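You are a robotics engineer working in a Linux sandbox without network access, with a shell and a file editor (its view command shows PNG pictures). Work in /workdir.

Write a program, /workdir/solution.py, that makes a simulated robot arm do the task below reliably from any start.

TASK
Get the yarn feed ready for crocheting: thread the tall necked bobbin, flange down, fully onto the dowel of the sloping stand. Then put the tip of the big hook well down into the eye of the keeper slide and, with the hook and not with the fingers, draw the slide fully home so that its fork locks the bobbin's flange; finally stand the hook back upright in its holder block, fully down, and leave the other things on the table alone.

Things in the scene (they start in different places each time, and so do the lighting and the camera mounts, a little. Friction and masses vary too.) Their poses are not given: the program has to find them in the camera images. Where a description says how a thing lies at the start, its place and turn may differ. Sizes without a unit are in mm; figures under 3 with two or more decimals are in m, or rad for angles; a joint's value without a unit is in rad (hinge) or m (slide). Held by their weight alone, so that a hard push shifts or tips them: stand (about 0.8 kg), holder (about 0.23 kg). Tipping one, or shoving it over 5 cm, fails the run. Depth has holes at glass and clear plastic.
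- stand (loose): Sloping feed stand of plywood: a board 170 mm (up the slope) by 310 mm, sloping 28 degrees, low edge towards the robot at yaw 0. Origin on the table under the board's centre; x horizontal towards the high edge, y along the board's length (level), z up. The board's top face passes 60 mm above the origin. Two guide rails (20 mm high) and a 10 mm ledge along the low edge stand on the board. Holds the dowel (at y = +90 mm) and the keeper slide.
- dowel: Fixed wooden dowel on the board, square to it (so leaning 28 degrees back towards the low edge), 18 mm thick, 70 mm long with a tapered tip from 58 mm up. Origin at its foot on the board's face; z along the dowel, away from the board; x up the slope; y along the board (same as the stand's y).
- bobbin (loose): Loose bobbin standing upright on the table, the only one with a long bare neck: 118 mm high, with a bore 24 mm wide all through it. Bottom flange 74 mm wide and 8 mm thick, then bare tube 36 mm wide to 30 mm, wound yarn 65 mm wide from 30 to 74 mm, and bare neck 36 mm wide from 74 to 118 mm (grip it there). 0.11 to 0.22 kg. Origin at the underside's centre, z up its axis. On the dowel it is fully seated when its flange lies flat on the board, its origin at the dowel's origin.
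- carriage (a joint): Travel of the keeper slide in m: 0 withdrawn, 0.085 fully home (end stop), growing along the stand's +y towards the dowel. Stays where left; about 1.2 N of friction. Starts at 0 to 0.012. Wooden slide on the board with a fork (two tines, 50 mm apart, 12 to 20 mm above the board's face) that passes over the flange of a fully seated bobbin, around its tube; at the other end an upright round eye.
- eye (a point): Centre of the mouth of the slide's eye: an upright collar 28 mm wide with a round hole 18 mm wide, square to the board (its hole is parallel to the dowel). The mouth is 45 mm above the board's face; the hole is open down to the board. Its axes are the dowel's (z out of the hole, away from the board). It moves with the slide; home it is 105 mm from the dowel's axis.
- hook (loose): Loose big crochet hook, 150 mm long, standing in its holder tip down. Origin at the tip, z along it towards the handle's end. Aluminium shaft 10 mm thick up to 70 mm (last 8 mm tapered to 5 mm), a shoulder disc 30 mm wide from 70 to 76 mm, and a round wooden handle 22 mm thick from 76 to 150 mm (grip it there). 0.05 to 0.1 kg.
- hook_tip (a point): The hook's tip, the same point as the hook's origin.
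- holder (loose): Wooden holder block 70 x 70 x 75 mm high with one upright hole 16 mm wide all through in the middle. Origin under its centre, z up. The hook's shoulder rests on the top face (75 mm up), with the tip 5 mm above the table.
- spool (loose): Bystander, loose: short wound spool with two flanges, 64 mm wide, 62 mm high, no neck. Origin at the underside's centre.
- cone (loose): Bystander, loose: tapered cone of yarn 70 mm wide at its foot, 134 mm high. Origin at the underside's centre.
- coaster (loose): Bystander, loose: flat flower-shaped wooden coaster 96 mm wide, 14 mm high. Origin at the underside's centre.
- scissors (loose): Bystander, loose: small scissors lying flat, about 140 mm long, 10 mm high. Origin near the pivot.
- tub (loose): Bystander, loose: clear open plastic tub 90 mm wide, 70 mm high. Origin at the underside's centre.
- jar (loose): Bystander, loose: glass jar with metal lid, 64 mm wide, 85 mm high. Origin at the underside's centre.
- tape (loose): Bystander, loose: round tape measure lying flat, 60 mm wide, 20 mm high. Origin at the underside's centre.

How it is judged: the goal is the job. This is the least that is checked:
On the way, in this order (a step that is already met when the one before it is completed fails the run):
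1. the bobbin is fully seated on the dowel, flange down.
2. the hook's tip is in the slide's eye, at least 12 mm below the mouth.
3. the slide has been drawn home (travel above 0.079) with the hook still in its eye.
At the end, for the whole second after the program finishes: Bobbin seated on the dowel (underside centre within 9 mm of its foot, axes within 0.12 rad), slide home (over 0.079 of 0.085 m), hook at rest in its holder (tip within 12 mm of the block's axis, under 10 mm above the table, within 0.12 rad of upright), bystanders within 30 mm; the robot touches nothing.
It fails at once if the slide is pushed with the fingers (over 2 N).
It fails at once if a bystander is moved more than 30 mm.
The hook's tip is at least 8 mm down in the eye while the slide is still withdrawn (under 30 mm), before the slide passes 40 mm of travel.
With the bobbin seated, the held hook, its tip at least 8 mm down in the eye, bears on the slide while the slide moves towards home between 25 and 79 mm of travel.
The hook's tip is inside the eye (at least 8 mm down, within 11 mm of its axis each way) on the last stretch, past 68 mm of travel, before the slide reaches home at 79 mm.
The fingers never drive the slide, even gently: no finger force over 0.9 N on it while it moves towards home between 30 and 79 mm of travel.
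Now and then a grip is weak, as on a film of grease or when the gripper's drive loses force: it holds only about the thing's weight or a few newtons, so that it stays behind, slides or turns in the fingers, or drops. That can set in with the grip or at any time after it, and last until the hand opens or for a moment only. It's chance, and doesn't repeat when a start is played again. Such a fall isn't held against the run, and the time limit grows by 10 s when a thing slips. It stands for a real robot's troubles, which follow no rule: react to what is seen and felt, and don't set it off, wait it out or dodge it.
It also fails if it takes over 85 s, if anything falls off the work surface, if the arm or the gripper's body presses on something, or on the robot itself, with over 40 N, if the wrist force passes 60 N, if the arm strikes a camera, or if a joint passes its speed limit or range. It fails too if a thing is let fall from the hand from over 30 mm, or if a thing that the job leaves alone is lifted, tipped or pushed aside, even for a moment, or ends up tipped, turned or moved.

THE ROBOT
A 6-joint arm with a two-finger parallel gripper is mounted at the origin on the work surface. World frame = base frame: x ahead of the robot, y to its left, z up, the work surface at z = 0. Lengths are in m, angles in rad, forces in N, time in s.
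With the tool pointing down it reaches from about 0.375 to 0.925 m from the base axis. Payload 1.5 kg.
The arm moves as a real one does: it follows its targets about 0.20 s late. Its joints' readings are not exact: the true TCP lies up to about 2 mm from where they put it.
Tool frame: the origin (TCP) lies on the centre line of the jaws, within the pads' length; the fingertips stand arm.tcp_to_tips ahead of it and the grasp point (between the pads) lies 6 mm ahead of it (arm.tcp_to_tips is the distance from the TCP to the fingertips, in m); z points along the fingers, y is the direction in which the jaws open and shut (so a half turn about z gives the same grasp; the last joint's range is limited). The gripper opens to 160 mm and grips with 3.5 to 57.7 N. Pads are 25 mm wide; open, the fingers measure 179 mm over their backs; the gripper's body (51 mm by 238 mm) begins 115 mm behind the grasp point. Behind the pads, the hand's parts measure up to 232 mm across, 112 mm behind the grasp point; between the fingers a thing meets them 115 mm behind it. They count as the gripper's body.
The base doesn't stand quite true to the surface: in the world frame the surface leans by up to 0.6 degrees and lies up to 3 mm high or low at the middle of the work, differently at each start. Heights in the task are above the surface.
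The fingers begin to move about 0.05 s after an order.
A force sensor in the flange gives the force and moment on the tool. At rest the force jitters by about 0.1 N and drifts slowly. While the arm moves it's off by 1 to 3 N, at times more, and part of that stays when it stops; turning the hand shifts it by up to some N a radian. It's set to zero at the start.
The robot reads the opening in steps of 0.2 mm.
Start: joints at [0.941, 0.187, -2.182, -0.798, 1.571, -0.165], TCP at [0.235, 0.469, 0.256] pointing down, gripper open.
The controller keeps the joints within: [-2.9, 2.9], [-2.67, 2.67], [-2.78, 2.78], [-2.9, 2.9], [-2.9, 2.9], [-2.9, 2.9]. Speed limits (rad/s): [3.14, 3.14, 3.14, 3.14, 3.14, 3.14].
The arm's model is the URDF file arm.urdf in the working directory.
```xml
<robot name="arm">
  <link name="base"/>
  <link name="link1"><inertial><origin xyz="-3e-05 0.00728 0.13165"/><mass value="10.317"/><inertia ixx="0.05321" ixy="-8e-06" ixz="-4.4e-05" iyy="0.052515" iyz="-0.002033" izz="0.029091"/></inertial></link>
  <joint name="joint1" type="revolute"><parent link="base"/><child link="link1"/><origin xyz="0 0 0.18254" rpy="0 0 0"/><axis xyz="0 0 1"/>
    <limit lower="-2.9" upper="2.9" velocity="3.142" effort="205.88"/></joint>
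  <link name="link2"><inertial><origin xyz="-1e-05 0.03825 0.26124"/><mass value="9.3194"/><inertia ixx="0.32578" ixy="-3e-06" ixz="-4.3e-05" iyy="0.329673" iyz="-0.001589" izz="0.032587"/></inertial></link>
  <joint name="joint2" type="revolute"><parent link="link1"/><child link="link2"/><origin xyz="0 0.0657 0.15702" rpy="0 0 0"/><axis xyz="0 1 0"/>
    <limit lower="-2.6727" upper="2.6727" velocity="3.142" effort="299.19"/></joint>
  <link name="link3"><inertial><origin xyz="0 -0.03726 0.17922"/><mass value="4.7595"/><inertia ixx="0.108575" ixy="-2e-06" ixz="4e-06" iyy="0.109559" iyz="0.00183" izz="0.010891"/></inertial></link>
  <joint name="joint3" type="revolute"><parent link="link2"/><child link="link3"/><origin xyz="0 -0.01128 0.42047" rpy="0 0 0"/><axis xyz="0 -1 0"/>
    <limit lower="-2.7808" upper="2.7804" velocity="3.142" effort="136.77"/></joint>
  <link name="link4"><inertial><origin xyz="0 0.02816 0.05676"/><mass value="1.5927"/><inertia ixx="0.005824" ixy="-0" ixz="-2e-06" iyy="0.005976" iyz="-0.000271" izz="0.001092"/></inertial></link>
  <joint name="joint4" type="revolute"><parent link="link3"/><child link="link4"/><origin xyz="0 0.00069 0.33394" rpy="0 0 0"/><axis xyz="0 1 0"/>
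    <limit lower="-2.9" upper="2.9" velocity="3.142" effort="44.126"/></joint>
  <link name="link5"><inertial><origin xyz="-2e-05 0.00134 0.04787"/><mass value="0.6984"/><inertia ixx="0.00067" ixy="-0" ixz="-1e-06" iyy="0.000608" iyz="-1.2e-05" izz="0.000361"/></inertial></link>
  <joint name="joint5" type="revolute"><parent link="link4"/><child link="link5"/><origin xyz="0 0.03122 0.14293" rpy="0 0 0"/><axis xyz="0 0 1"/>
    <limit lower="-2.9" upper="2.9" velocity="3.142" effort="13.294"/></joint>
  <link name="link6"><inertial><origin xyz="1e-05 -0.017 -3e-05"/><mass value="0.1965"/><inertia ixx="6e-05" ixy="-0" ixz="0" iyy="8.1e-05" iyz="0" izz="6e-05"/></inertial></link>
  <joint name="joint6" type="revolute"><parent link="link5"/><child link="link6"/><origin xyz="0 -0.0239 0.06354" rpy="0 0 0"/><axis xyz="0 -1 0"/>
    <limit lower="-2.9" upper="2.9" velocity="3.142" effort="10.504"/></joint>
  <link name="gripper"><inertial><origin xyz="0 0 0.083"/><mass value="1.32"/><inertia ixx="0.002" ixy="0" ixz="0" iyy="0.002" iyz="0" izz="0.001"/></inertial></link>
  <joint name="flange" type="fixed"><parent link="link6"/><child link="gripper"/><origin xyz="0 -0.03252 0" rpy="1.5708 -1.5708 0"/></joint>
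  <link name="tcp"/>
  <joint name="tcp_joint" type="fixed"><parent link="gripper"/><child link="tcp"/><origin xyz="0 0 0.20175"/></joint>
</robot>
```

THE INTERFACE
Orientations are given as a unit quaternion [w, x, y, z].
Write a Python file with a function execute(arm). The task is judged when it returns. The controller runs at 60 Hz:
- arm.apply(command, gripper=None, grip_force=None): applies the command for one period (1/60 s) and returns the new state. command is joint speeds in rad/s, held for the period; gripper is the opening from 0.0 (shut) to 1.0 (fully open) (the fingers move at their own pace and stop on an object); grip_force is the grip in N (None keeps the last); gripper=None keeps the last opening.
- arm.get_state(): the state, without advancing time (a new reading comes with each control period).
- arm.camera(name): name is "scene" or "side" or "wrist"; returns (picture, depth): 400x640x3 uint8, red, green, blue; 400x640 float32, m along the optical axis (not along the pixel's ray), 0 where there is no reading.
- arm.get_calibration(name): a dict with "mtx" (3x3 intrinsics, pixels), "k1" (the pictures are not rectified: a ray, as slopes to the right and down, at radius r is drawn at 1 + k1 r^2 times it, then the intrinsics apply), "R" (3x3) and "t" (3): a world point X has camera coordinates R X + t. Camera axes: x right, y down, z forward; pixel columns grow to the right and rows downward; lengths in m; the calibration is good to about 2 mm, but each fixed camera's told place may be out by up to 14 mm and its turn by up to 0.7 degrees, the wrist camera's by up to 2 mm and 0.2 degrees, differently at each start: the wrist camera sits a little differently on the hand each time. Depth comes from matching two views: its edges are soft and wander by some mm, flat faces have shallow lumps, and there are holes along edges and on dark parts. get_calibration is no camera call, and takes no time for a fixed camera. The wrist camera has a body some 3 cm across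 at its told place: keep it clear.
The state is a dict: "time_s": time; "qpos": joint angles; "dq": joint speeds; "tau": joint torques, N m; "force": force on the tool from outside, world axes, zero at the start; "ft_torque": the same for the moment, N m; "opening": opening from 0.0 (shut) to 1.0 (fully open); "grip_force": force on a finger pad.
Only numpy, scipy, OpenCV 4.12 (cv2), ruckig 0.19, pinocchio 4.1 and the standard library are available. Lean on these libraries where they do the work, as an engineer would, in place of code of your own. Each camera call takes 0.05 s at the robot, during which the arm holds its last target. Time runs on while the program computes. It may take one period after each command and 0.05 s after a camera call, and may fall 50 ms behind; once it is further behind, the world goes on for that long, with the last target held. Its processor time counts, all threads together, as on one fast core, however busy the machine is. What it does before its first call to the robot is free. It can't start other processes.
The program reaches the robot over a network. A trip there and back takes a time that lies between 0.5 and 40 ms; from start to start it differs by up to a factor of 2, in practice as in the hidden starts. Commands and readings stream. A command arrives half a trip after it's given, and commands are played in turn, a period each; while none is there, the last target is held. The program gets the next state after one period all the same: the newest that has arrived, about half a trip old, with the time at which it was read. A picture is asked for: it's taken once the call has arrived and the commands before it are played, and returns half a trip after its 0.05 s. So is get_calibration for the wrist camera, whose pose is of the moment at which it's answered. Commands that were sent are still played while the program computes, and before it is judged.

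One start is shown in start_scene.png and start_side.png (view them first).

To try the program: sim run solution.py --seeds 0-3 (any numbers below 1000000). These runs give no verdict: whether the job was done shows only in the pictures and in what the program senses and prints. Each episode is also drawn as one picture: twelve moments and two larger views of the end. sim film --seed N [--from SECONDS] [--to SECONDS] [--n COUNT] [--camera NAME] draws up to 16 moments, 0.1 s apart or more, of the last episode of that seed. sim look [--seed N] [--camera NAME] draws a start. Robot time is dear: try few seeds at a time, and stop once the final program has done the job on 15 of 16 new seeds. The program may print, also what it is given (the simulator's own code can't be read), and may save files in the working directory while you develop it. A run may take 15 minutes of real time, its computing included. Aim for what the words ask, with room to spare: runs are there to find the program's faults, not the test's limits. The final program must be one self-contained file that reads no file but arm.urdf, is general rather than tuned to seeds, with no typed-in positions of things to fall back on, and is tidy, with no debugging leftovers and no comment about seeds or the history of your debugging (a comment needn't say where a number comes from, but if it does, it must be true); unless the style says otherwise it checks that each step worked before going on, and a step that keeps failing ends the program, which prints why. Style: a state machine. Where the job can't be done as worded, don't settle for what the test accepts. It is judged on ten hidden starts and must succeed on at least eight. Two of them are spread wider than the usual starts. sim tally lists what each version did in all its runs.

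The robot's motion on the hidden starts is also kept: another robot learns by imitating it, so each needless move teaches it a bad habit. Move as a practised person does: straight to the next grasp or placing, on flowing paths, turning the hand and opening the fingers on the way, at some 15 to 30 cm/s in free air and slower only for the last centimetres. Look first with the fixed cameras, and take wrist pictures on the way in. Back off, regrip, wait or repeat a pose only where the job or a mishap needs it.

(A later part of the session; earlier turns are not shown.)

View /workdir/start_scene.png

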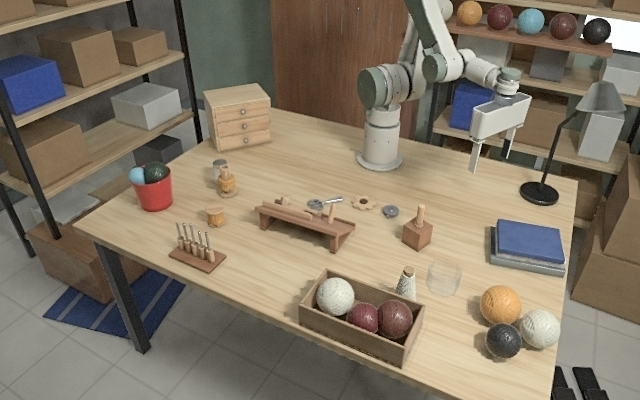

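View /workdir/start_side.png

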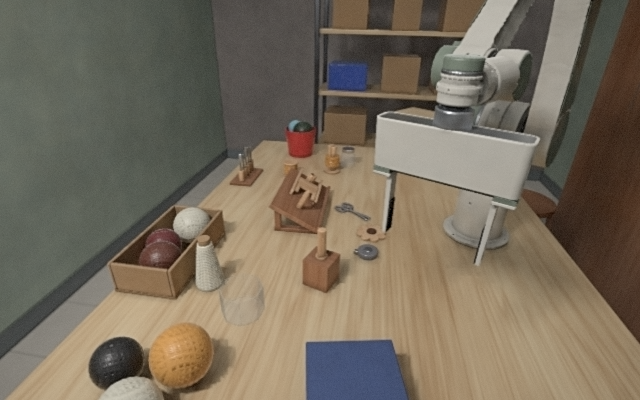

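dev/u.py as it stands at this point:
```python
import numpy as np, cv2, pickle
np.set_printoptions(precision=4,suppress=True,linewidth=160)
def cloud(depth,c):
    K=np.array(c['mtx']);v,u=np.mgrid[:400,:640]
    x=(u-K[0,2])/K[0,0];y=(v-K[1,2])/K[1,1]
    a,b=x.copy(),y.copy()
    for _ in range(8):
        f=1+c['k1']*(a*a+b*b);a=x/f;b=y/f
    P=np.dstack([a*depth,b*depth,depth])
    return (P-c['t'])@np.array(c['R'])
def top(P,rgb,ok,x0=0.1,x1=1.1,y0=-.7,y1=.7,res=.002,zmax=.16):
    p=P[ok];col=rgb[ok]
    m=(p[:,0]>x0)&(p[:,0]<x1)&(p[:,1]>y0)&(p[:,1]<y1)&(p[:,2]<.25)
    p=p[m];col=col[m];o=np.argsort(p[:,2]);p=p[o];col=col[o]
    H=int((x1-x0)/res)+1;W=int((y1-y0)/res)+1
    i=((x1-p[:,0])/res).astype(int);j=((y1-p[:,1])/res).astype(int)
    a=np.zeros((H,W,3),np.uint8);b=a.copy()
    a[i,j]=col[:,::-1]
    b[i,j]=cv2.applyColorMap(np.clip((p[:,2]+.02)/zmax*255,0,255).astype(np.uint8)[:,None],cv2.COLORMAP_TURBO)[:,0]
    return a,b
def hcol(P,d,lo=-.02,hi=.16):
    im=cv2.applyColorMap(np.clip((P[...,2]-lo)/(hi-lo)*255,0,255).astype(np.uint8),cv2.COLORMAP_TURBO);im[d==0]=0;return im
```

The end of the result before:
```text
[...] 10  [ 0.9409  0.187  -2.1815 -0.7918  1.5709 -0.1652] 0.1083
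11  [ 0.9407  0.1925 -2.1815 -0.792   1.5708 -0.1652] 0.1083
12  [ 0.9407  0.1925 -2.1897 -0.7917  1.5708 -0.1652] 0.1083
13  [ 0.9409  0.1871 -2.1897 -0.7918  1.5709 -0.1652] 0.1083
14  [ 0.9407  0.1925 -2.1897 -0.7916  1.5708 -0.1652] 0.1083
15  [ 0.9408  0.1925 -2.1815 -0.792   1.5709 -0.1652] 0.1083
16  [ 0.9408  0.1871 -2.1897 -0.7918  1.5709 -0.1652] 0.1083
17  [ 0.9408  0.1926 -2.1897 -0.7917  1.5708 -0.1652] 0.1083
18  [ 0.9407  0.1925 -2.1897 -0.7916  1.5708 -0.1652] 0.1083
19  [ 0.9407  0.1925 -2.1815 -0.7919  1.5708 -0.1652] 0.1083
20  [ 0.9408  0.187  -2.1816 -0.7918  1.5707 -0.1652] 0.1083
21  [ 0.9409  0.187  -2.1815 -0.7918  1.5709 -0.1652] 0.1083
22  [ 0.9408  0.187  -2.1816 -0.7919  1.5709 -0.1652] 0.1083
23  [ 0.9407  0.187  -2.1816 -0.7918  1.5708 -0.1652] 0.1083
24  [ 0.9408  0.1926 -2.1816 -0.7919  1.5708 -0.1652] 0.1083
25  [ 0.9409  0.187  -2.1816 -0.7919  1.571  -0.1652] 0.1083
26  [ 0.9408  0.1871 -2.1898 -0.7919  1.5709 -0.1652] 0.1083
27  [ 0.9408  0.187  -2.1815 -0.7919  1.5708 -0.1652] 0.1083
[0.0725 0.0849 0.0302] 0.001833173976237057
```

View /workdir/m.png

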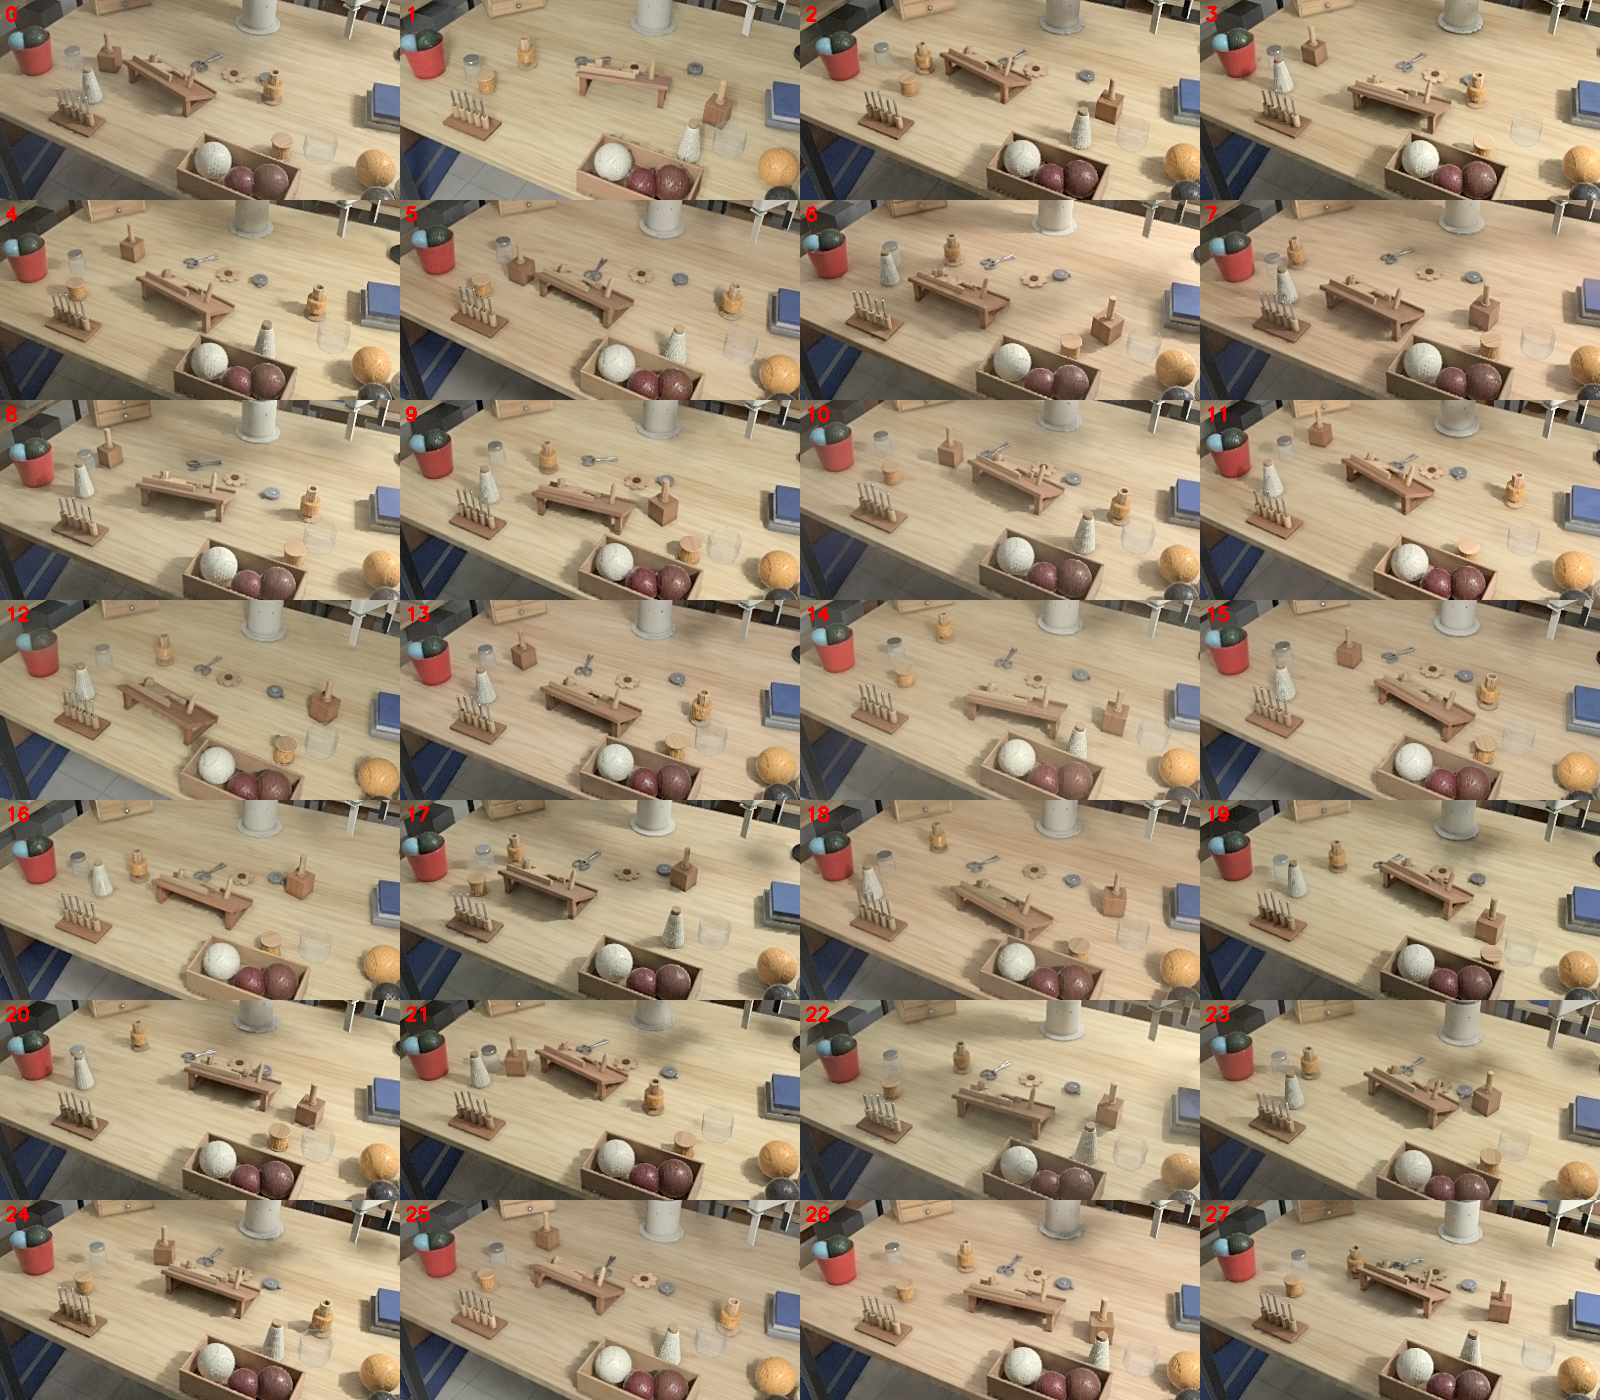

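```bash
cd /workdir; cat > dev/p1.py <<'E'
"""Thread the bobbin onto the dowel, lock it with the keeper slide, put the hook back.

A state machine (class Job).  The fixed cameras find the things roughly; wrist
pictures taken on the way fix them, and the thing in the hand, to about a
millimetre by fitting their known shapes to the depth.  Units: m, rad, s, N.
"""
import bisect
from collections import namedtuple

import cv2
import numpy as np
import pinocchio as pin
import ruckig
from scipy import ndimage
from scipy.spatial.transform import Rotation

cv2.setNumThreads(1)

X, Y, Z = np.eye(3)


def unit(v):
    return v / np.linalg.norm(v)


def turn(axis, angle):
    return pin.exp3(np.asarray(axis, float) * angle)


def angle_between(a, b):
    return float(np.arccos(np.clip(a @ b, -1, 1)))


def frame(origin, z=Z, x=X):
    """The frame at origin with this z axis and its x axis as near to x as can be."""
    z = unit(z)
    y = unit(np.cross(z, x if abs(unit(x) @ z) < 0.99 else np.roll(x, 1)))
    return pin.SE3(np.column_stack([np.cross(y, z), y, z]), np.array(origin, float))


def shift(x=0.0, y=0.0, z=0.0):
    return pin.SE3(np.eye(3), np.array([x, y, z], float))


def axis_of(pose):
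    return pose.rotation[:, 2].copy()


def to_local(pose, points):
    return (points - pose.translation) @ pose.rotation


def to_world(pose, points):
    return points @ pose.rotation.T + pose.translation


# ---------------------------------------------------------------- shapes

class Shape:
    """A union of boxes (x0, x1, y0, y1, z0, z1) and tubes about z (r0, r1, z0, z1), given in mm."""

    def __init__(self, boxes=(), tubes=()):
        self.boxes = np.array(boxes, np.float32).reshape(-1, 3, 2) / 1000
        self.tubes = np.array(tubes, np.float32).reshape(-1, 2, 2) / 1000
        spans = list(self.boxes) + [[(-r[1], r[1]), (-r[1], r[1]), z] for r, z in self.tubes]
        self.low, self.high = np.min(spans, 0)[:, 0], np.max(spans, 0)[:, 1]
        points = np.random.default_rng(0).uniform(self.low - 0.003, self.high + 0.003, (40000, 3))
        distance, normal = self.distance_and_normal(points)
        skin = np.flatnonzero((distance > 0) & (distance < 0.003))[:600]
        self.normals = normal[skin]
        self.skin = points[skin] - distance[skin, None] * self.normals

    def distance(self, points):
        """Signed distance of points, in the shape's frame, from its surface."""
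        x, y, z = points.T.astype(np.float32)
        parts = []
        for spans, coords in ((self.boxes, (x, y, z)), (self.tubes, (np.hypot(x, y), z))):
            if len(spans):
                gap = np.array([np.maximum(spans[:, i, :1] - c, c - spans[:, i, 1:])
                                for i, c in enumerate(coords)])
                outside = np.sqrt((np.maximum(gap, 0) ** 2).sum(0))
                parts.append((outside + np.minimum(gap.max(0), 0)).min(0))
        return np.min(parts, 0)

    def distance_and_normal(self, points, step=2e-4):
        probes = points[None] + step * np.array([0 * X, X, Y, Z])[:, None]
        d = self.distance(probes.reshape(-1, 3)).reshape(4, -1).astype(float)
        return d[0], (d[1:] - d[0]).T / step

    def near(self, points, margin):
        """Mask of the points, in the shape's frame, within margin of its surface."""
        mask = ((points > self.low - margin) & (points < self.high + margin)).all(1)
        mask[mask] = self.distance(points[mask]) < margin
        return mask


SOLID = -50  # inner radius of a tube that has no bore
BOBBIN = Shape(tubes=[(12, 37, 0, 8), (12, 18.4, 0, 118), (12, 32.5, 30, 74)])
HOOK = Shape(tubes=[(SOLID, 3.5, 0, 8), (SOLID, 5, 6, 70), (SOLID, 15, 70, 76), (SOLID, 11, 76, 150)])
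HOLDER = Shape(boxes=[(-35, 35, -35, 35, 0, 75)])
HOLDER_WITH_HOOK = Shape(boxes=[(-35, 35, -35, 35, 0, 75)], tubes=[(SOLID, 15, 75, 81), (SOLID, 11, 81, 155)])
# The stand in the dowel's frame: board, ledge, rails and dowel.
STAND = Shape(boxes=[(-85, 85, -245, 65, -12, 0), (-85, -77, -245, 65, 0, 10),
                     (37, 47, -240, -50, 0, 20), (-47, -37, -240, -50, 0, 20)],
              tubes=[(SOLID, 9, 0, 60), (SOLID, 6, 60, 68)])
# The slide, with its origin on the board under the eye: body, tines and collar.
SLIDE = Shape(boxes=[(-35, 35, 13, 73, 0, 20), (25, 35, 73, 115, 12, 20), (-35, -25, 73, 115, 12, 20)],
              tubes=[(9, 14.3, 0, 45)])

SLOPE = np.radians(28)
DOWEL_ON_STAND = pin.SE3(turn(Y, -SLOPE), np.array([0, 0.090, 0.060]))
DOWEL_LENGTH = 0.070
EYE_HEIGHT = 0.045
EYE_HOME = -0.105
FULL_TRAVEL = 0.085
HOLDER_HEIGHT = 0.075
HOOK_REST = 0.005


def slide_pose(dowel, travel):
    return dowel * shift(y=EYE_HOME - FULL_TRAVEL + travel)


# ---------------------------------------------------------------- seeing

FREE, ON_TABLE, UPRIGHT, ALONG_Y = range(6), (0, 1, 5), (0, 1, 2), (1,)


def fit(shape, points, pose, freedoms, gates, pause=lambda: None, count=700):
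    """Robust Gauss-Newton fit of shape to points, one step per gate (outlier distance).

    freedoms are the parts of the twist, in the shape's own frame, that may change.
    """
    freedoms = list(freedoms)
    points = points[shape.near(to_local(pose, points), 1.5 * gates[0])]
    points = points[np.linspace(0, len(points) - 1, min(count, len(points))).astype(int)]
    damping = np.diag(np.array([1, 1, 1, 2e-3, 2e-3, 2e-3])[freedoms]) * 0.3
    for gate in gates:
        local = to_local(pose, points)
        distance, normal = shape.distance_and_normal(local)
        weight = np.maximum(1 - (distance / gate) ** 2, 0) ** 2
        jacobian = np.hstack([normal, np.cross(local, normal)])[:, freedoms]
        twist = np.zeros(6)
        twist[freedoms] = np.linalg.solve((jacobian.T * weight) @ jacobian + damping,
                                          jacobian.T @ (weight * distance))
        pose = pose * pin.exp6(twist)
        pause()
    return pose


class Lens:
    """A camera's intrinsics, with the undistorted ray of each pixel."""

    def __init__(self, calibration):
        self.matrix = np.array(calibration["mtx"], float)
        self.k1 = float(calibration["k1"])
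        drawn_y, drawn_x = np.mgrid[:400, :640].astype(np.float32)
        drawn_x = (drawn_x - float(self.matrix[0, 2])) / float(self.matrix[0, 0])
        drawn_y = (drawn_y - float(self.matrix[1, 2])) / float(self.matrix[1, 1])
        scale = np.ones_like(drawn_x)
        radius2 = drawn_x ** 2 + drawn_y ** 2
        for _ in range(6):
            scale = 1 / (1 + self.k1 * radius2 * scale ** 2)
        self.rays = np.dstack([drawn_x * scale, drawn_y * scale, np.ones_like(scale)])

    def project(self, points):
        slopes = points[:, :2] / np.maximum(points[:, 2:], 0.01)
        radius2 = np.minimum((slopes ** 2).sum(1, keepdims=True), 4)
        return slopes * (1 + self.k1 * radius2) * self.matrix[0, 0] + self.matrix[:2, 2]


class View:
    """One depth picture as world points, without the smeared pixels along edges."""

    def __init__(self, lens, depth, pose, stride=1, steepest=3.5):
        self.lens, self.depth, self.pose = lens, depth, pose
        valid = depth > 0
        kernel = np.ones((3, 3), np.uint8)
        span = cv2.dilate(depth, kernel) - cv2.erode(np.where(valid, depth, np.float32(9)), kernel)
        keep = (valid & (span < 2 * steepest * depth / lens.matrix[0, 0]))[::stride, ::stride]
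        seen = lens.rays[::stride, ::stride][keep] * depth[::stride, ::stride][keep][:, None]
        self.points = to_world(pose, seen)

    def table(self):
        """A frame on the table's plane, under or over the world origin."""
        points = self.points[::23]
        points = points[(np.hypot(points[:, 0] - 0.5, points[:, 1]) < 0.6) & (abs(points[:, 2]) < 0.04)]
        rows = np.column_stack([points[:, :2], np.ones(len(points))])
        plane = np.array([0, 0, np.median(points[:, 2])])
        for gate in (0.02, 0.01, 0.006, 0.004):
            flat = abs(rows @ plane - points[:, 2]) < gate
            plane = np.linalg.lstsq(rows[flat], points[flat, 2], rcond=None)[0]
        return frame(plane[2] * Z, np.array([-plane[0], -plane[1], 1]))

    def level(self):
        """Correct a fixed camera's told pose so that the table lies at z = 0."""
        table = self.table()
        self.pose, self.points = table.actInv(self.pose), to_local(table, self.points)

    def evidence(self, shape, pose, tolerance):
        """Shares of the shape's near side that are seen where expected, and seen through."""
        relative = self.pose.actInv(pose)
        skin = to_world(relative, shape.skin)
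        facing = ((shape.normals @ relative.rotation.T) * skin).sum(1) < -0.3 * np.linalg.norm(skin, axis=1)
        skin = skin[facing]
        column, row = np.rint(self.lens.project(skin)).astype(int).T
        inside = (column >= 0) & (column < 640) & (row >= 0) & (row < 400)
        measured = self.depth[row[inside], column[inside]]
        beyond = (measured - skin[inside, 2])[measured > 0]
        total = max(len(skin), 1)
        return (abs(beyond) < tolerance).sum() / total, (beyond > tolerance).sum() / total


def blobs(points, cell, least):
    """Split points into groups that hang together when seen from above."""
    if len(points) == 0:
        return []
    cells = ((points[:, :2] - points[:, :2].min(0)) / cell).astype(int)
    grid = np.zeros(cells.max(0) + 1, bool)
    grid[tuple(cells.T)] = True
    labels = ndimage.label(grid, np.ones((3, 3)))[0][tuple(cells.T)]
    return [points[labels == k] for k in np.flatnonzero(np.bincount(labels) >= least)]


def in_reach(points, lowest, highest=0.2):
    radius = np.hypot(points[:, 0], points[:, 1])
    return points[(radius > 0.25) & (radius < 1.0) & (points[:, 0] > 0.1)
                  & (points[:, 2] > lowest) & (points[:, 2] < highest)]


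def find_stand(views):
    """Rough pose of the dowel from the fixed cameras: the long blob that best fits the stand."""
    points = np.vstack([in_reach(view.points, 0.02) for view in views])
    found = []
    for blob in blobs(points[points[:, 2] > 0.075], 0.012, 60):
        centre = blob[:, :2].mean(0)
        along = np.linalg.eigh(np.cov(blob[:, :2].T))[1][:, 1]
        ends = np.percentile((blob[:, :2] - centre) @ along, [1, 99])
        if not 0.2 < ends[1] - ends[0] < 0.55:
            continue
        uphill = np.array([along[1], -along[0], 0])
        uphill *= np.sign(uphill[:2] @ centre)
        slack = (ends[1] - ends[0] - 0.31) / 2
        for offset in (0,) if slack < 0.02 else (-slack, 0, slack):
            base = frame(np.append(centre + (ends.mean() + offset) * along, 0) - 0.035 * uphill, Z, uphill)
            base = fit(STAND_ON_TABLE, points, base, ON_TABLE, (0.03, 0.03, 0.02, 0.02, 0.012, 0.012), count=400)
            dowel = base * DOWEL_ON_STAND
            found.append((sum(np.subtract(*view.evidence(STAND, dowel, 0.025)) for view in views), dowel))
    return sorted(found, key=lambda f: -f[0])


class Placed:
    """A shape seen from another frame, in which it has the given pose."""

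    def __init__(self, shape, pose):
        self.shape, self.pose = shape, pose

    def near(self, points, margin):
        return self.shape.near(to_local(self.pose, points), margin)

    def distance_and_normal(self, points):
        distance, normal = self.shape.distance_and_normal(to_local(self.pose, points))
        return distance, normal @ self.pose.rotation.T


STAND_ON_TABLE = Placed(STAND, DOWEL_ON_STAND)


def find_upright(view, shape, dowel):
    """Rough poses, best first, of a tall thing that stands on the table, from a fixed camera."""
    points = in_reach(view.points, 0.012)
    points = points[~STAND.near(to_local(dowel, points), 0.025)]
    found = []
    for blob in blobs(points[points[:, 2] > 0.06], 0.008, 12):
        if np.ptp(blob[:, :2], axis=0).max() > 0.15 or blob[:, 2].max() < 0.09:
            continue
        top = blob[blob[:, 2] > blob[:, 2].max() - 0.03]
        pose = frame(np.append(np.median(top[:, :2], 0), 0))
        close = points[np.linalg.norm(points[:, :2] - pose.translation[:2], axis=1) < 0.07]
        pose = fit(shape, close, pose, ON_TABLE, (0.03, 0.02, 0.02, 0.015, 0.012), count=200)
        local = to_local(pose, close)
        local = local[np.hypot(local[:, 0], local[:, 1]) < 0.055]
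        explained = np.mean(abs(shape.distance(local)) < 0.006) if len(local) else 0
        seen, through = view.evidence(shape, pose, 0.015)
        found.append((explained + seen - through, pose, explained, seen, through, np.sort(blob[:, 2])[-3]))
    return sorted(found, key=lambda f: -f[0])
E
cat > dev/t1.py <<'E'
import sys,time,glob,pickle;sys.path.insert(0,'dev')
from p1 import *
np.set_printoptions(precision=3,suppress=True,linewidth=200)
ims=[]
for f in sorted(glob.glob('data/fx/*')):
    d=pickle.load(open(f,'rb'));t=time.time();vs=[]
    for n in('scene','side'):
        (rgb,dep),c=d[n];v=View(Lens(c),dep,pin.SE3(np.array(c['R']),np.array(c['t'])).inverse());v.level();vs.append(v)
    t1=time.time();S=find_stand(vs);dw=S[0][1];t2=time.time()
    print(f[-7:-4],'stand',(dw*DOWEL_ON_STAND.inverse()).translation[:2],round(np.degrees(np.arctan2(dw.rotation[1,0],dw.rotation[0,0]))),np.array([s[0] for s in S]))
    im=d['scene'][0][0][...,::-1].copy()
    def dr(sh,p,col):
        for u in vs[0].lens.project(to_world(vs[0].pose.actInv(p),sh.skin[:150])): cv2.circle(im,tuple(np.rint(u).astype(int)),0,col)
    dr(STAND,dw,(255,0,0))
    for sh,col in((BOBBIN,(0,255,0)),(HOLDER_WITH_HOOK,(255,255,0))):
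        F=find_upright(vs[0],sh,dw);dr(sh,F[0][1],col)
        print('    ',*[np.r_[x[0],x[1].translation[:2],x[2:]] for x in F[:2]])
    ims.append(im[130:330,120:520])
print(t1-t,t2-t1,time.time()-t2)
cv2.imwrite('m.png',np.vstack([np.hstack(ims[i:i+4]) for i in range(0,28,4)]))
E
python3 dev/t1.py
```

View /workdir/m.png

```text
000 stand [ 0.57  -0.093] -15 [ 1.05   0.342 -0.545]
     [ 1.162  0.551 -0.357  0.679  0.582  0.099  0.126] [1.039 0.672 0.635 0.616 0.5   0.077 0.11 ]
     [ 1.674  0.545 -0.363  0.908  0.81   0.045  0.126] [0.758 0.733 0.653 0.702 0.327 0.271 0.091]
001 stand [0.475 0.086] 16 [ 0.807  0.45  -0.657]
     [ 1.226  0.518 -0.299  0.834  0.554  0.163  0.114] [1.201 0.503 0.412 0.743 0.568 0.11  0.148]
     [1.645 0.495 0.412 0.972 0.782 0.109 0.148] [ 0.838  0.846 -0.293  0.814  0.347  0.323  0.089]
002 stand [ 0.513 -0.071] -14 [ 0.677  0.213 -0.5  ]
     [1.218 0.502 0.384 0.705 0.629 0.116 0.151] [0.994 0.68  0.643 0.573 0.498 0.077 0.11 ]
     [1.637 0.492 0.378 0.968 0.766 0.098 0.151] [ 0.806  0.711 -0.58   0.295  0.576  0.066  0.168]
003 stand [0.625 0.039] 3 [ 1.137  0.293 -0.446 -0.464]
     [1.43  0.48  0.247 0.905 0.606 0.081 0.117] [ 1.259  0.534 -0.395  0.77   0.606  0.117  0.137]
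     [ 1.644  0.528 -0.403  0.977  0.78   0.113  0.137] [ 0.962  0.617 -0.068  0.921  0.213  0.172  0.101]
004 stand [0.604 0.013] -12 [ 1.072  0.341 -0.667]
     [ 1.175  0.433 -0.33   0.709  0.582  0.116  0.138] [1.076 0.677 0.629 0.614 0.523 0.061 0.113]
     [ 1.521  0.425 -0.336  0.911  0.723  0.113  0.138] [ 0.961  0.564 -0.088  0.964  0.164  0.168  0.094]
005 stand [ 0.603 -0.036] -6 [ 0.935  0.354 -0.467]
     [ 1.168  0.621 -0.302  0.724  0.579  0.134  0.143] [1.05  0.685 0.619 0.594 0.517 0.061 0.113]
     [ 1.543  0.611 -0.308  0.927  0.743  0.127  0.143] [ 0.975  0.728 -0.605  0.342  0.678  0.045  0.168]
006 stand [ 0.645 -0.064] 0 [ 0.647  0.269 -0.633]
     [1.254 0.577 0.402 0.705 0.626 0.078 0.151] [0.982 0.693 0.627 0.599 0.479 0.096 0.109]
     [1.659 0.57  0.404 0.919 0.829 0.09  0.151] [ 0.931  0.74  -0.596  0.321  0.672  0.062  0.168]
007 stand [ 0.669 -0.035] -11 [ 1.026  0.212 -0.419]
     [1.238 0.553 0.306 0.748 0.591 0.101 0.147] [0.969 0.672 0.642 0.589 0.483 0.103 0.109]
     [1.765 0.546 0.304 0.985 0.849 0.069 0.147] [ 0.859  0.705 -0.585  0.311  0.62   0.072  0.168]
008 stand [ 0.57  -0.038] 12 [ 0.725  0.4   -0.708]
     [1.329 0.478 0.359 0.896 0.571 0.138 0.114] [ 1.09   0.506 -0.437  0.668  0.581  0.158  0.119]
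     [ 1.57   0.499 -0.442  0.921  0.753  0.103  0.119] [ 0.848  0.599 -0.478  0.875  0.142  0.169  0.09 ]
009 stand [0.639 0.022] 6 [ 0.654  0.27  -0.644]
     [1.201 0.543 0.247 0.71  0.579 0.088 0.147] [1.106 0.677 0.639 0.673 0.498 0.066 0.114]
     [1.809 0.535 0.246 0.981 0.866 0.038 0.147] [0.901 0.672 0.642 0.526 0.545 0.171 0.114]
010 stand [0.514 0.07 ] -11 [ 1.024  0.296 -0.598]
     [ 1.162  0.495 -0.225  0.711  0.578  0.127  0.142] [1.048 0.688 0.644 0.608 0.521 0.08  0.11 ]
     [ 1.657  0.486 -0.231  0.971  0.79   0.103  0.142] [ 0.852  0.721 -0.579  0.315  0.63   0.092  0.167]
011 stand [ 0.532 -0.044] -16 [ 0.754  0.27  -0.377]
     [ 1.101  0.389 -0.457  0.687  0.571  0.157  0.138] [1.076 0.671 0.618 0.605 0.533 0.061 0.113]
     [ 1.437  0.382 -0.465  0.913  0.693  0.169  0.138] [0.917 0.679 0.709 0.672 0.436 0.19  0.102]
012 stand [ 0.688 -0.049] -9 [ 1.327  0.239 -0.463]
     [1.179 0.437 0.403 0.723 0.585 0.128 0.143] [0.945 0.688 0.63  0.572 0.454 0.081 0.111]
     [1.733 0.429 0.402 0.957 0.818 0.042 0.143] [ 0.928  0.72  -0.591  0.337  0.672  0.082  0.166]
013 stand [0.623 0.029] -7 [ 1.246  0.354 -0.497]
     [ 1.221  0.481 -0.348  0.715  0.603  0.097  0.143] [1.073 0.681 0.632 0.628 0.506 0.061 0.113]
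     [ 1.558  0.473 -0.353  0.909  0.77   0.12   0.143] [ 0.997  0.601 -0.077  0.931  0.194  0.128  0.102]
014 stand [0.634 0.115] 9 [ 0.914  0.372 -0.467]
     [1.243 0.534 0.413 0.739 0.595 0.091 0.142] [1.092 0.68  0.639 0.659 0.502 0.069 0.11 ]
     [1.482 0.528 0.408 0.956 0.718 0.192 0.142] [0.93  0.632 0.016 0.949 0.217 0.236 0.1  ]
015 stand [0.576 0.141] -14 [ 1.085  0.39  -0.537]
     [ 1.108  0.46  -0.238  0.708  0.555  0.155  0.13 ] [1.016 0.68  0.637 0.584 0.494 0.062 0.112]
     [ 1.753  0.451 -0.243  0.961  0.841  0.048  0.13 ] [0.968 0.537 0.045 0.947 0.194 0.173 0.098]
016 stand [0.594 0.044] -5 [ 0.762  0.245 -0.64 ]
     [1.198 0.389 0.318 0.709 0.617 0.128 0.149] [1.05  0.689 0.646 0.6   0.516 0.066 0.113]
     [1.661 0.381 0.316 0.965 0.808 0.112 0.149] [0.795 0.683 0.647 0.463 0.491 0.159 0.113]
017 stand [ 0.618 -0.138] -1 [ 0.713  0.33  -0.582]
     [1.197 0.361 0.257 0.704 0.594 0.102 0.143] [1.007 0.691 0.628 0.561 0.523 0.076 0.111]
     [1.733 0.352 0.254 0.965 0.841 0.073 0.143] [ 0.914  0.736 -0.595  0.313  0.67   0.069  0.166]
018 stand [0.637 0.08 ] -13 [ 1.316  0.442 -0.465]
     [1.296 0.442 0.393 0.759 0.609 0.071 0.15 ] [1.097 0.686 0.641 0.628 0.508 0.039 0.114]
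     [1.522 0.436 0.388 0.962 0.678 0.117 0.15 ] [ 1.01   0.602 -0.015  0.969  0.185  0.144  0.098]
019 stand [0.488 0.093] -18 [ 0.57   0.296 -0.455]
     [1.198 0.574 0.353 0.739 0.579 0.12  0.147] [0.984 0.67  0.632 0.602 0.475 0.093 0.11 ]
     [1.544 0.566 0.348 0.946 0.706 0.107 0.147] [ 0.884  0.714 -0.6    0.295  0.64   0.051  0.164]
020 stand [0.482 0.1  ] 0 [ 0.911  0.269 -0.464]
     [1.21  0.522 0.39  0.758 0.54  0.087 0.146] [1.025 0.687 0.629 0.6   0.513 0.088 0.108]
     [1.624 0.516 0.389 0.979 0.773 0.128 0.146] [ 0.883  0.715 -0.595  0.316  0.656  0.089  0.167]
021 stand [ 0.486 -0.085] -9 [ 0.891  0.267 -0.575]
     [ 1.237  0.571 -0.315  0.775  0.569  0.107  0.138] [1.028 0.687 0.631 0.634 0.49  0.097 0.109]
     [ 1.407  0.568 -0.324  0.902  0.693  0.189  0.138] [ 0.895  0.72  -0.59   0.295  0.652  0.051  0.17 ]
022 stand [0.611 0.062] 2 [ 1.093  0.344 -0.517]
     [1.206 0.472 0.377 0.713 0.598 0.105 0.149] [0.987 0.673 0.639 0.569 0.487 0.069 0.111]
     [1.484 0.466 0.37  0.944 0.72  0.18  0.149] [0.851 0.668 0.64  0.478 0.517 0.144 0.111]
023 stand [0.52  0.046] -13 [ 0.912  0.381 -0.405]
     [1.2   0.426 0.287 0.697 0.633 0.129 0.145] [0.991 0.677 0.639 0.589 0.494 0.092 0.109]
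     [1.716 0.416 0.285 0.965 0.83  0.08  0.145] [0.821 0.671 0.641 0.47  0.507 0.156 0.109]
024 stand [0.525 0.035] 0 [ 1.01   0.282 -0.603]
     [ 1.183  0.434 -0.221  0.728  0.556  0.102  0.119] [1.016 0.682 0.629 0.554 0.523 0.061 0.112]
     [ 1.489  0.426 -0.228  0.917  0.698  0.126  0.119] [0.8   0.677 0.634 0.451 0.514 0.165 0.112]
025 stand [ 0.538 -0.068] -6 [ 0.727  0.425 -0.514]
     [ 1.101  0.343 -0.352  0.695  0.571  0.164  0.139] [1.058 0.673 0.631 0.595 0.517 0.054 0.115]
     [ 1.504  0.333 -0.358  0.907  0.73   0.133  0.139] [ 0.929  0.697 -0.594  0.337  0.661  0.068  0.163]
026 stand [0.577 0.077] 6 [ 1.028  0.393 -0.285 -0.46 ]
     [1.029 0.586 0.368 0.739 0.382 0.092 0.148] [0.977 0.866 0.233 0.59  0.434 0.048 0.116]
     [1.221 0.579 0.364 0.902 0.51  0.19  0.148] [ 0.86   0.572 -0.029  0.879  0.215  0.234  0.099]
027 stand [0.809 0.299] 15 [ 0.356  0.261 -0.53  -0.601]
     [1.318 0.473 0.344 0.76  0.622 0.064 0.145] [1.012 0.696 0.639 0.602 0.475 0.065 0.112]
     [1.532 0.468 0.339 0.964 0.732 0.164 0.145] [ 0.83   0.726 -0.578  0.307  0.606  0.083  0.163]
0.039124250411987305 0.029684782028198242 0.03894472122192383
```

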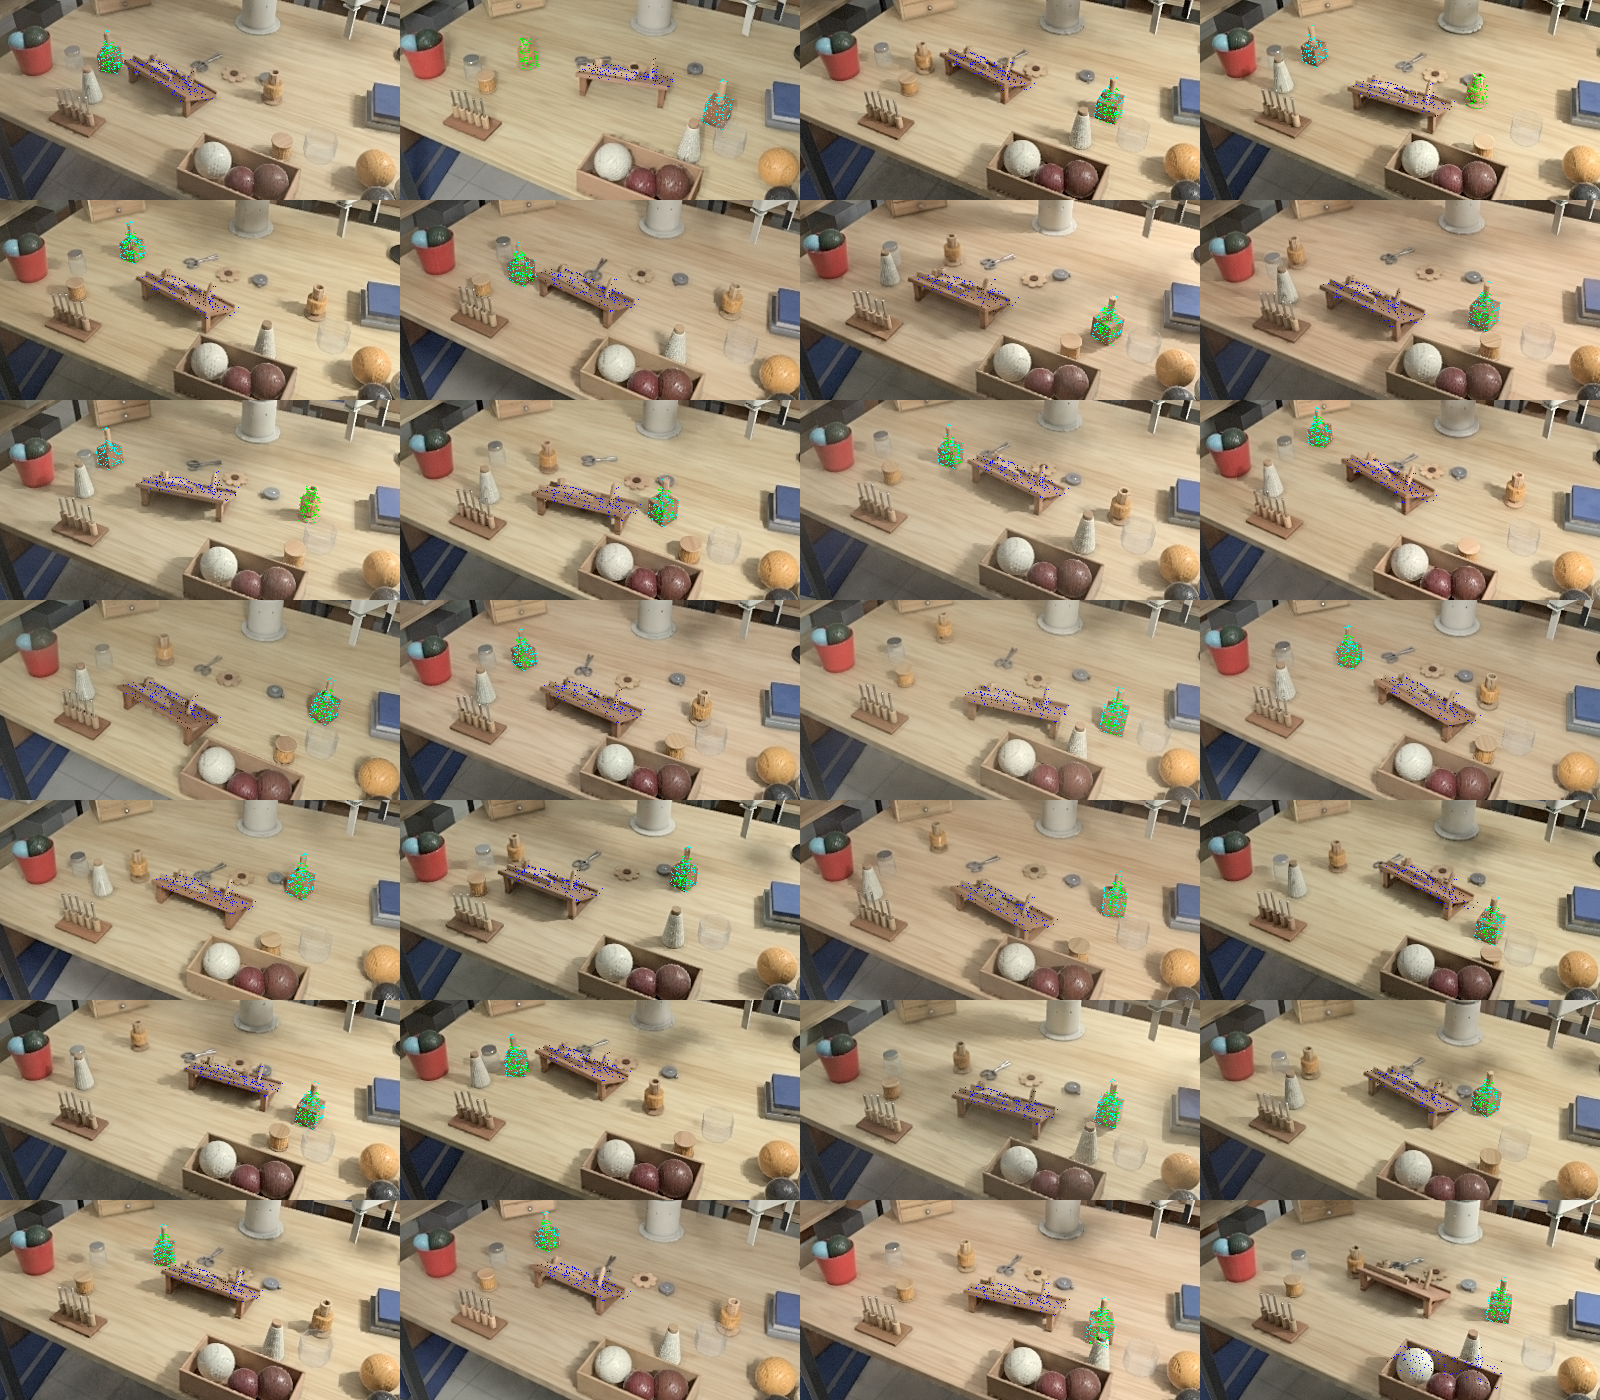

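```bash
cd /workdir; cat > dev/t2.py <<'E'
import sys,time,glob,pickle;sys.path.insert(0,'dev')
from p1 import *
from u import cloud,hcol
rows=[]
for s in (0,6,17,24,27,26):
    d=pickle.load(open(f'data/fx/{s:03d}.pkl','rb'))
    (rgb,dep),c=d['scene'];v=View(Lens(c),dep,pin.SE3(np.array(c['R']),np.array(c['t'])).inverse());v.level()
    P=to_world(v.pose,(v.lens.rays*dep[...,None]).reshape(-1,3)).reshape(400,640,3)
    h=hcol(P,dep);k=np.zeros((400,640),bool);u=np.rint(v.lens.project(to_local(v.pose,v.points))).astype(int).clip(0,[639,399]);k[u[:,1],u[:,0]]=1
    h2=h.copy();h2[~k]=0
    rows.append(cv2.resize(np.hstack([h[150:290,160:480],h2[150:290,160:480]]),None,fx=2.4,fy=2,interpolation=0))
cv2.imwrite('m.png',np.vstack(rows))
E
python3 dev/t2.py
```

View /workdir/m.png

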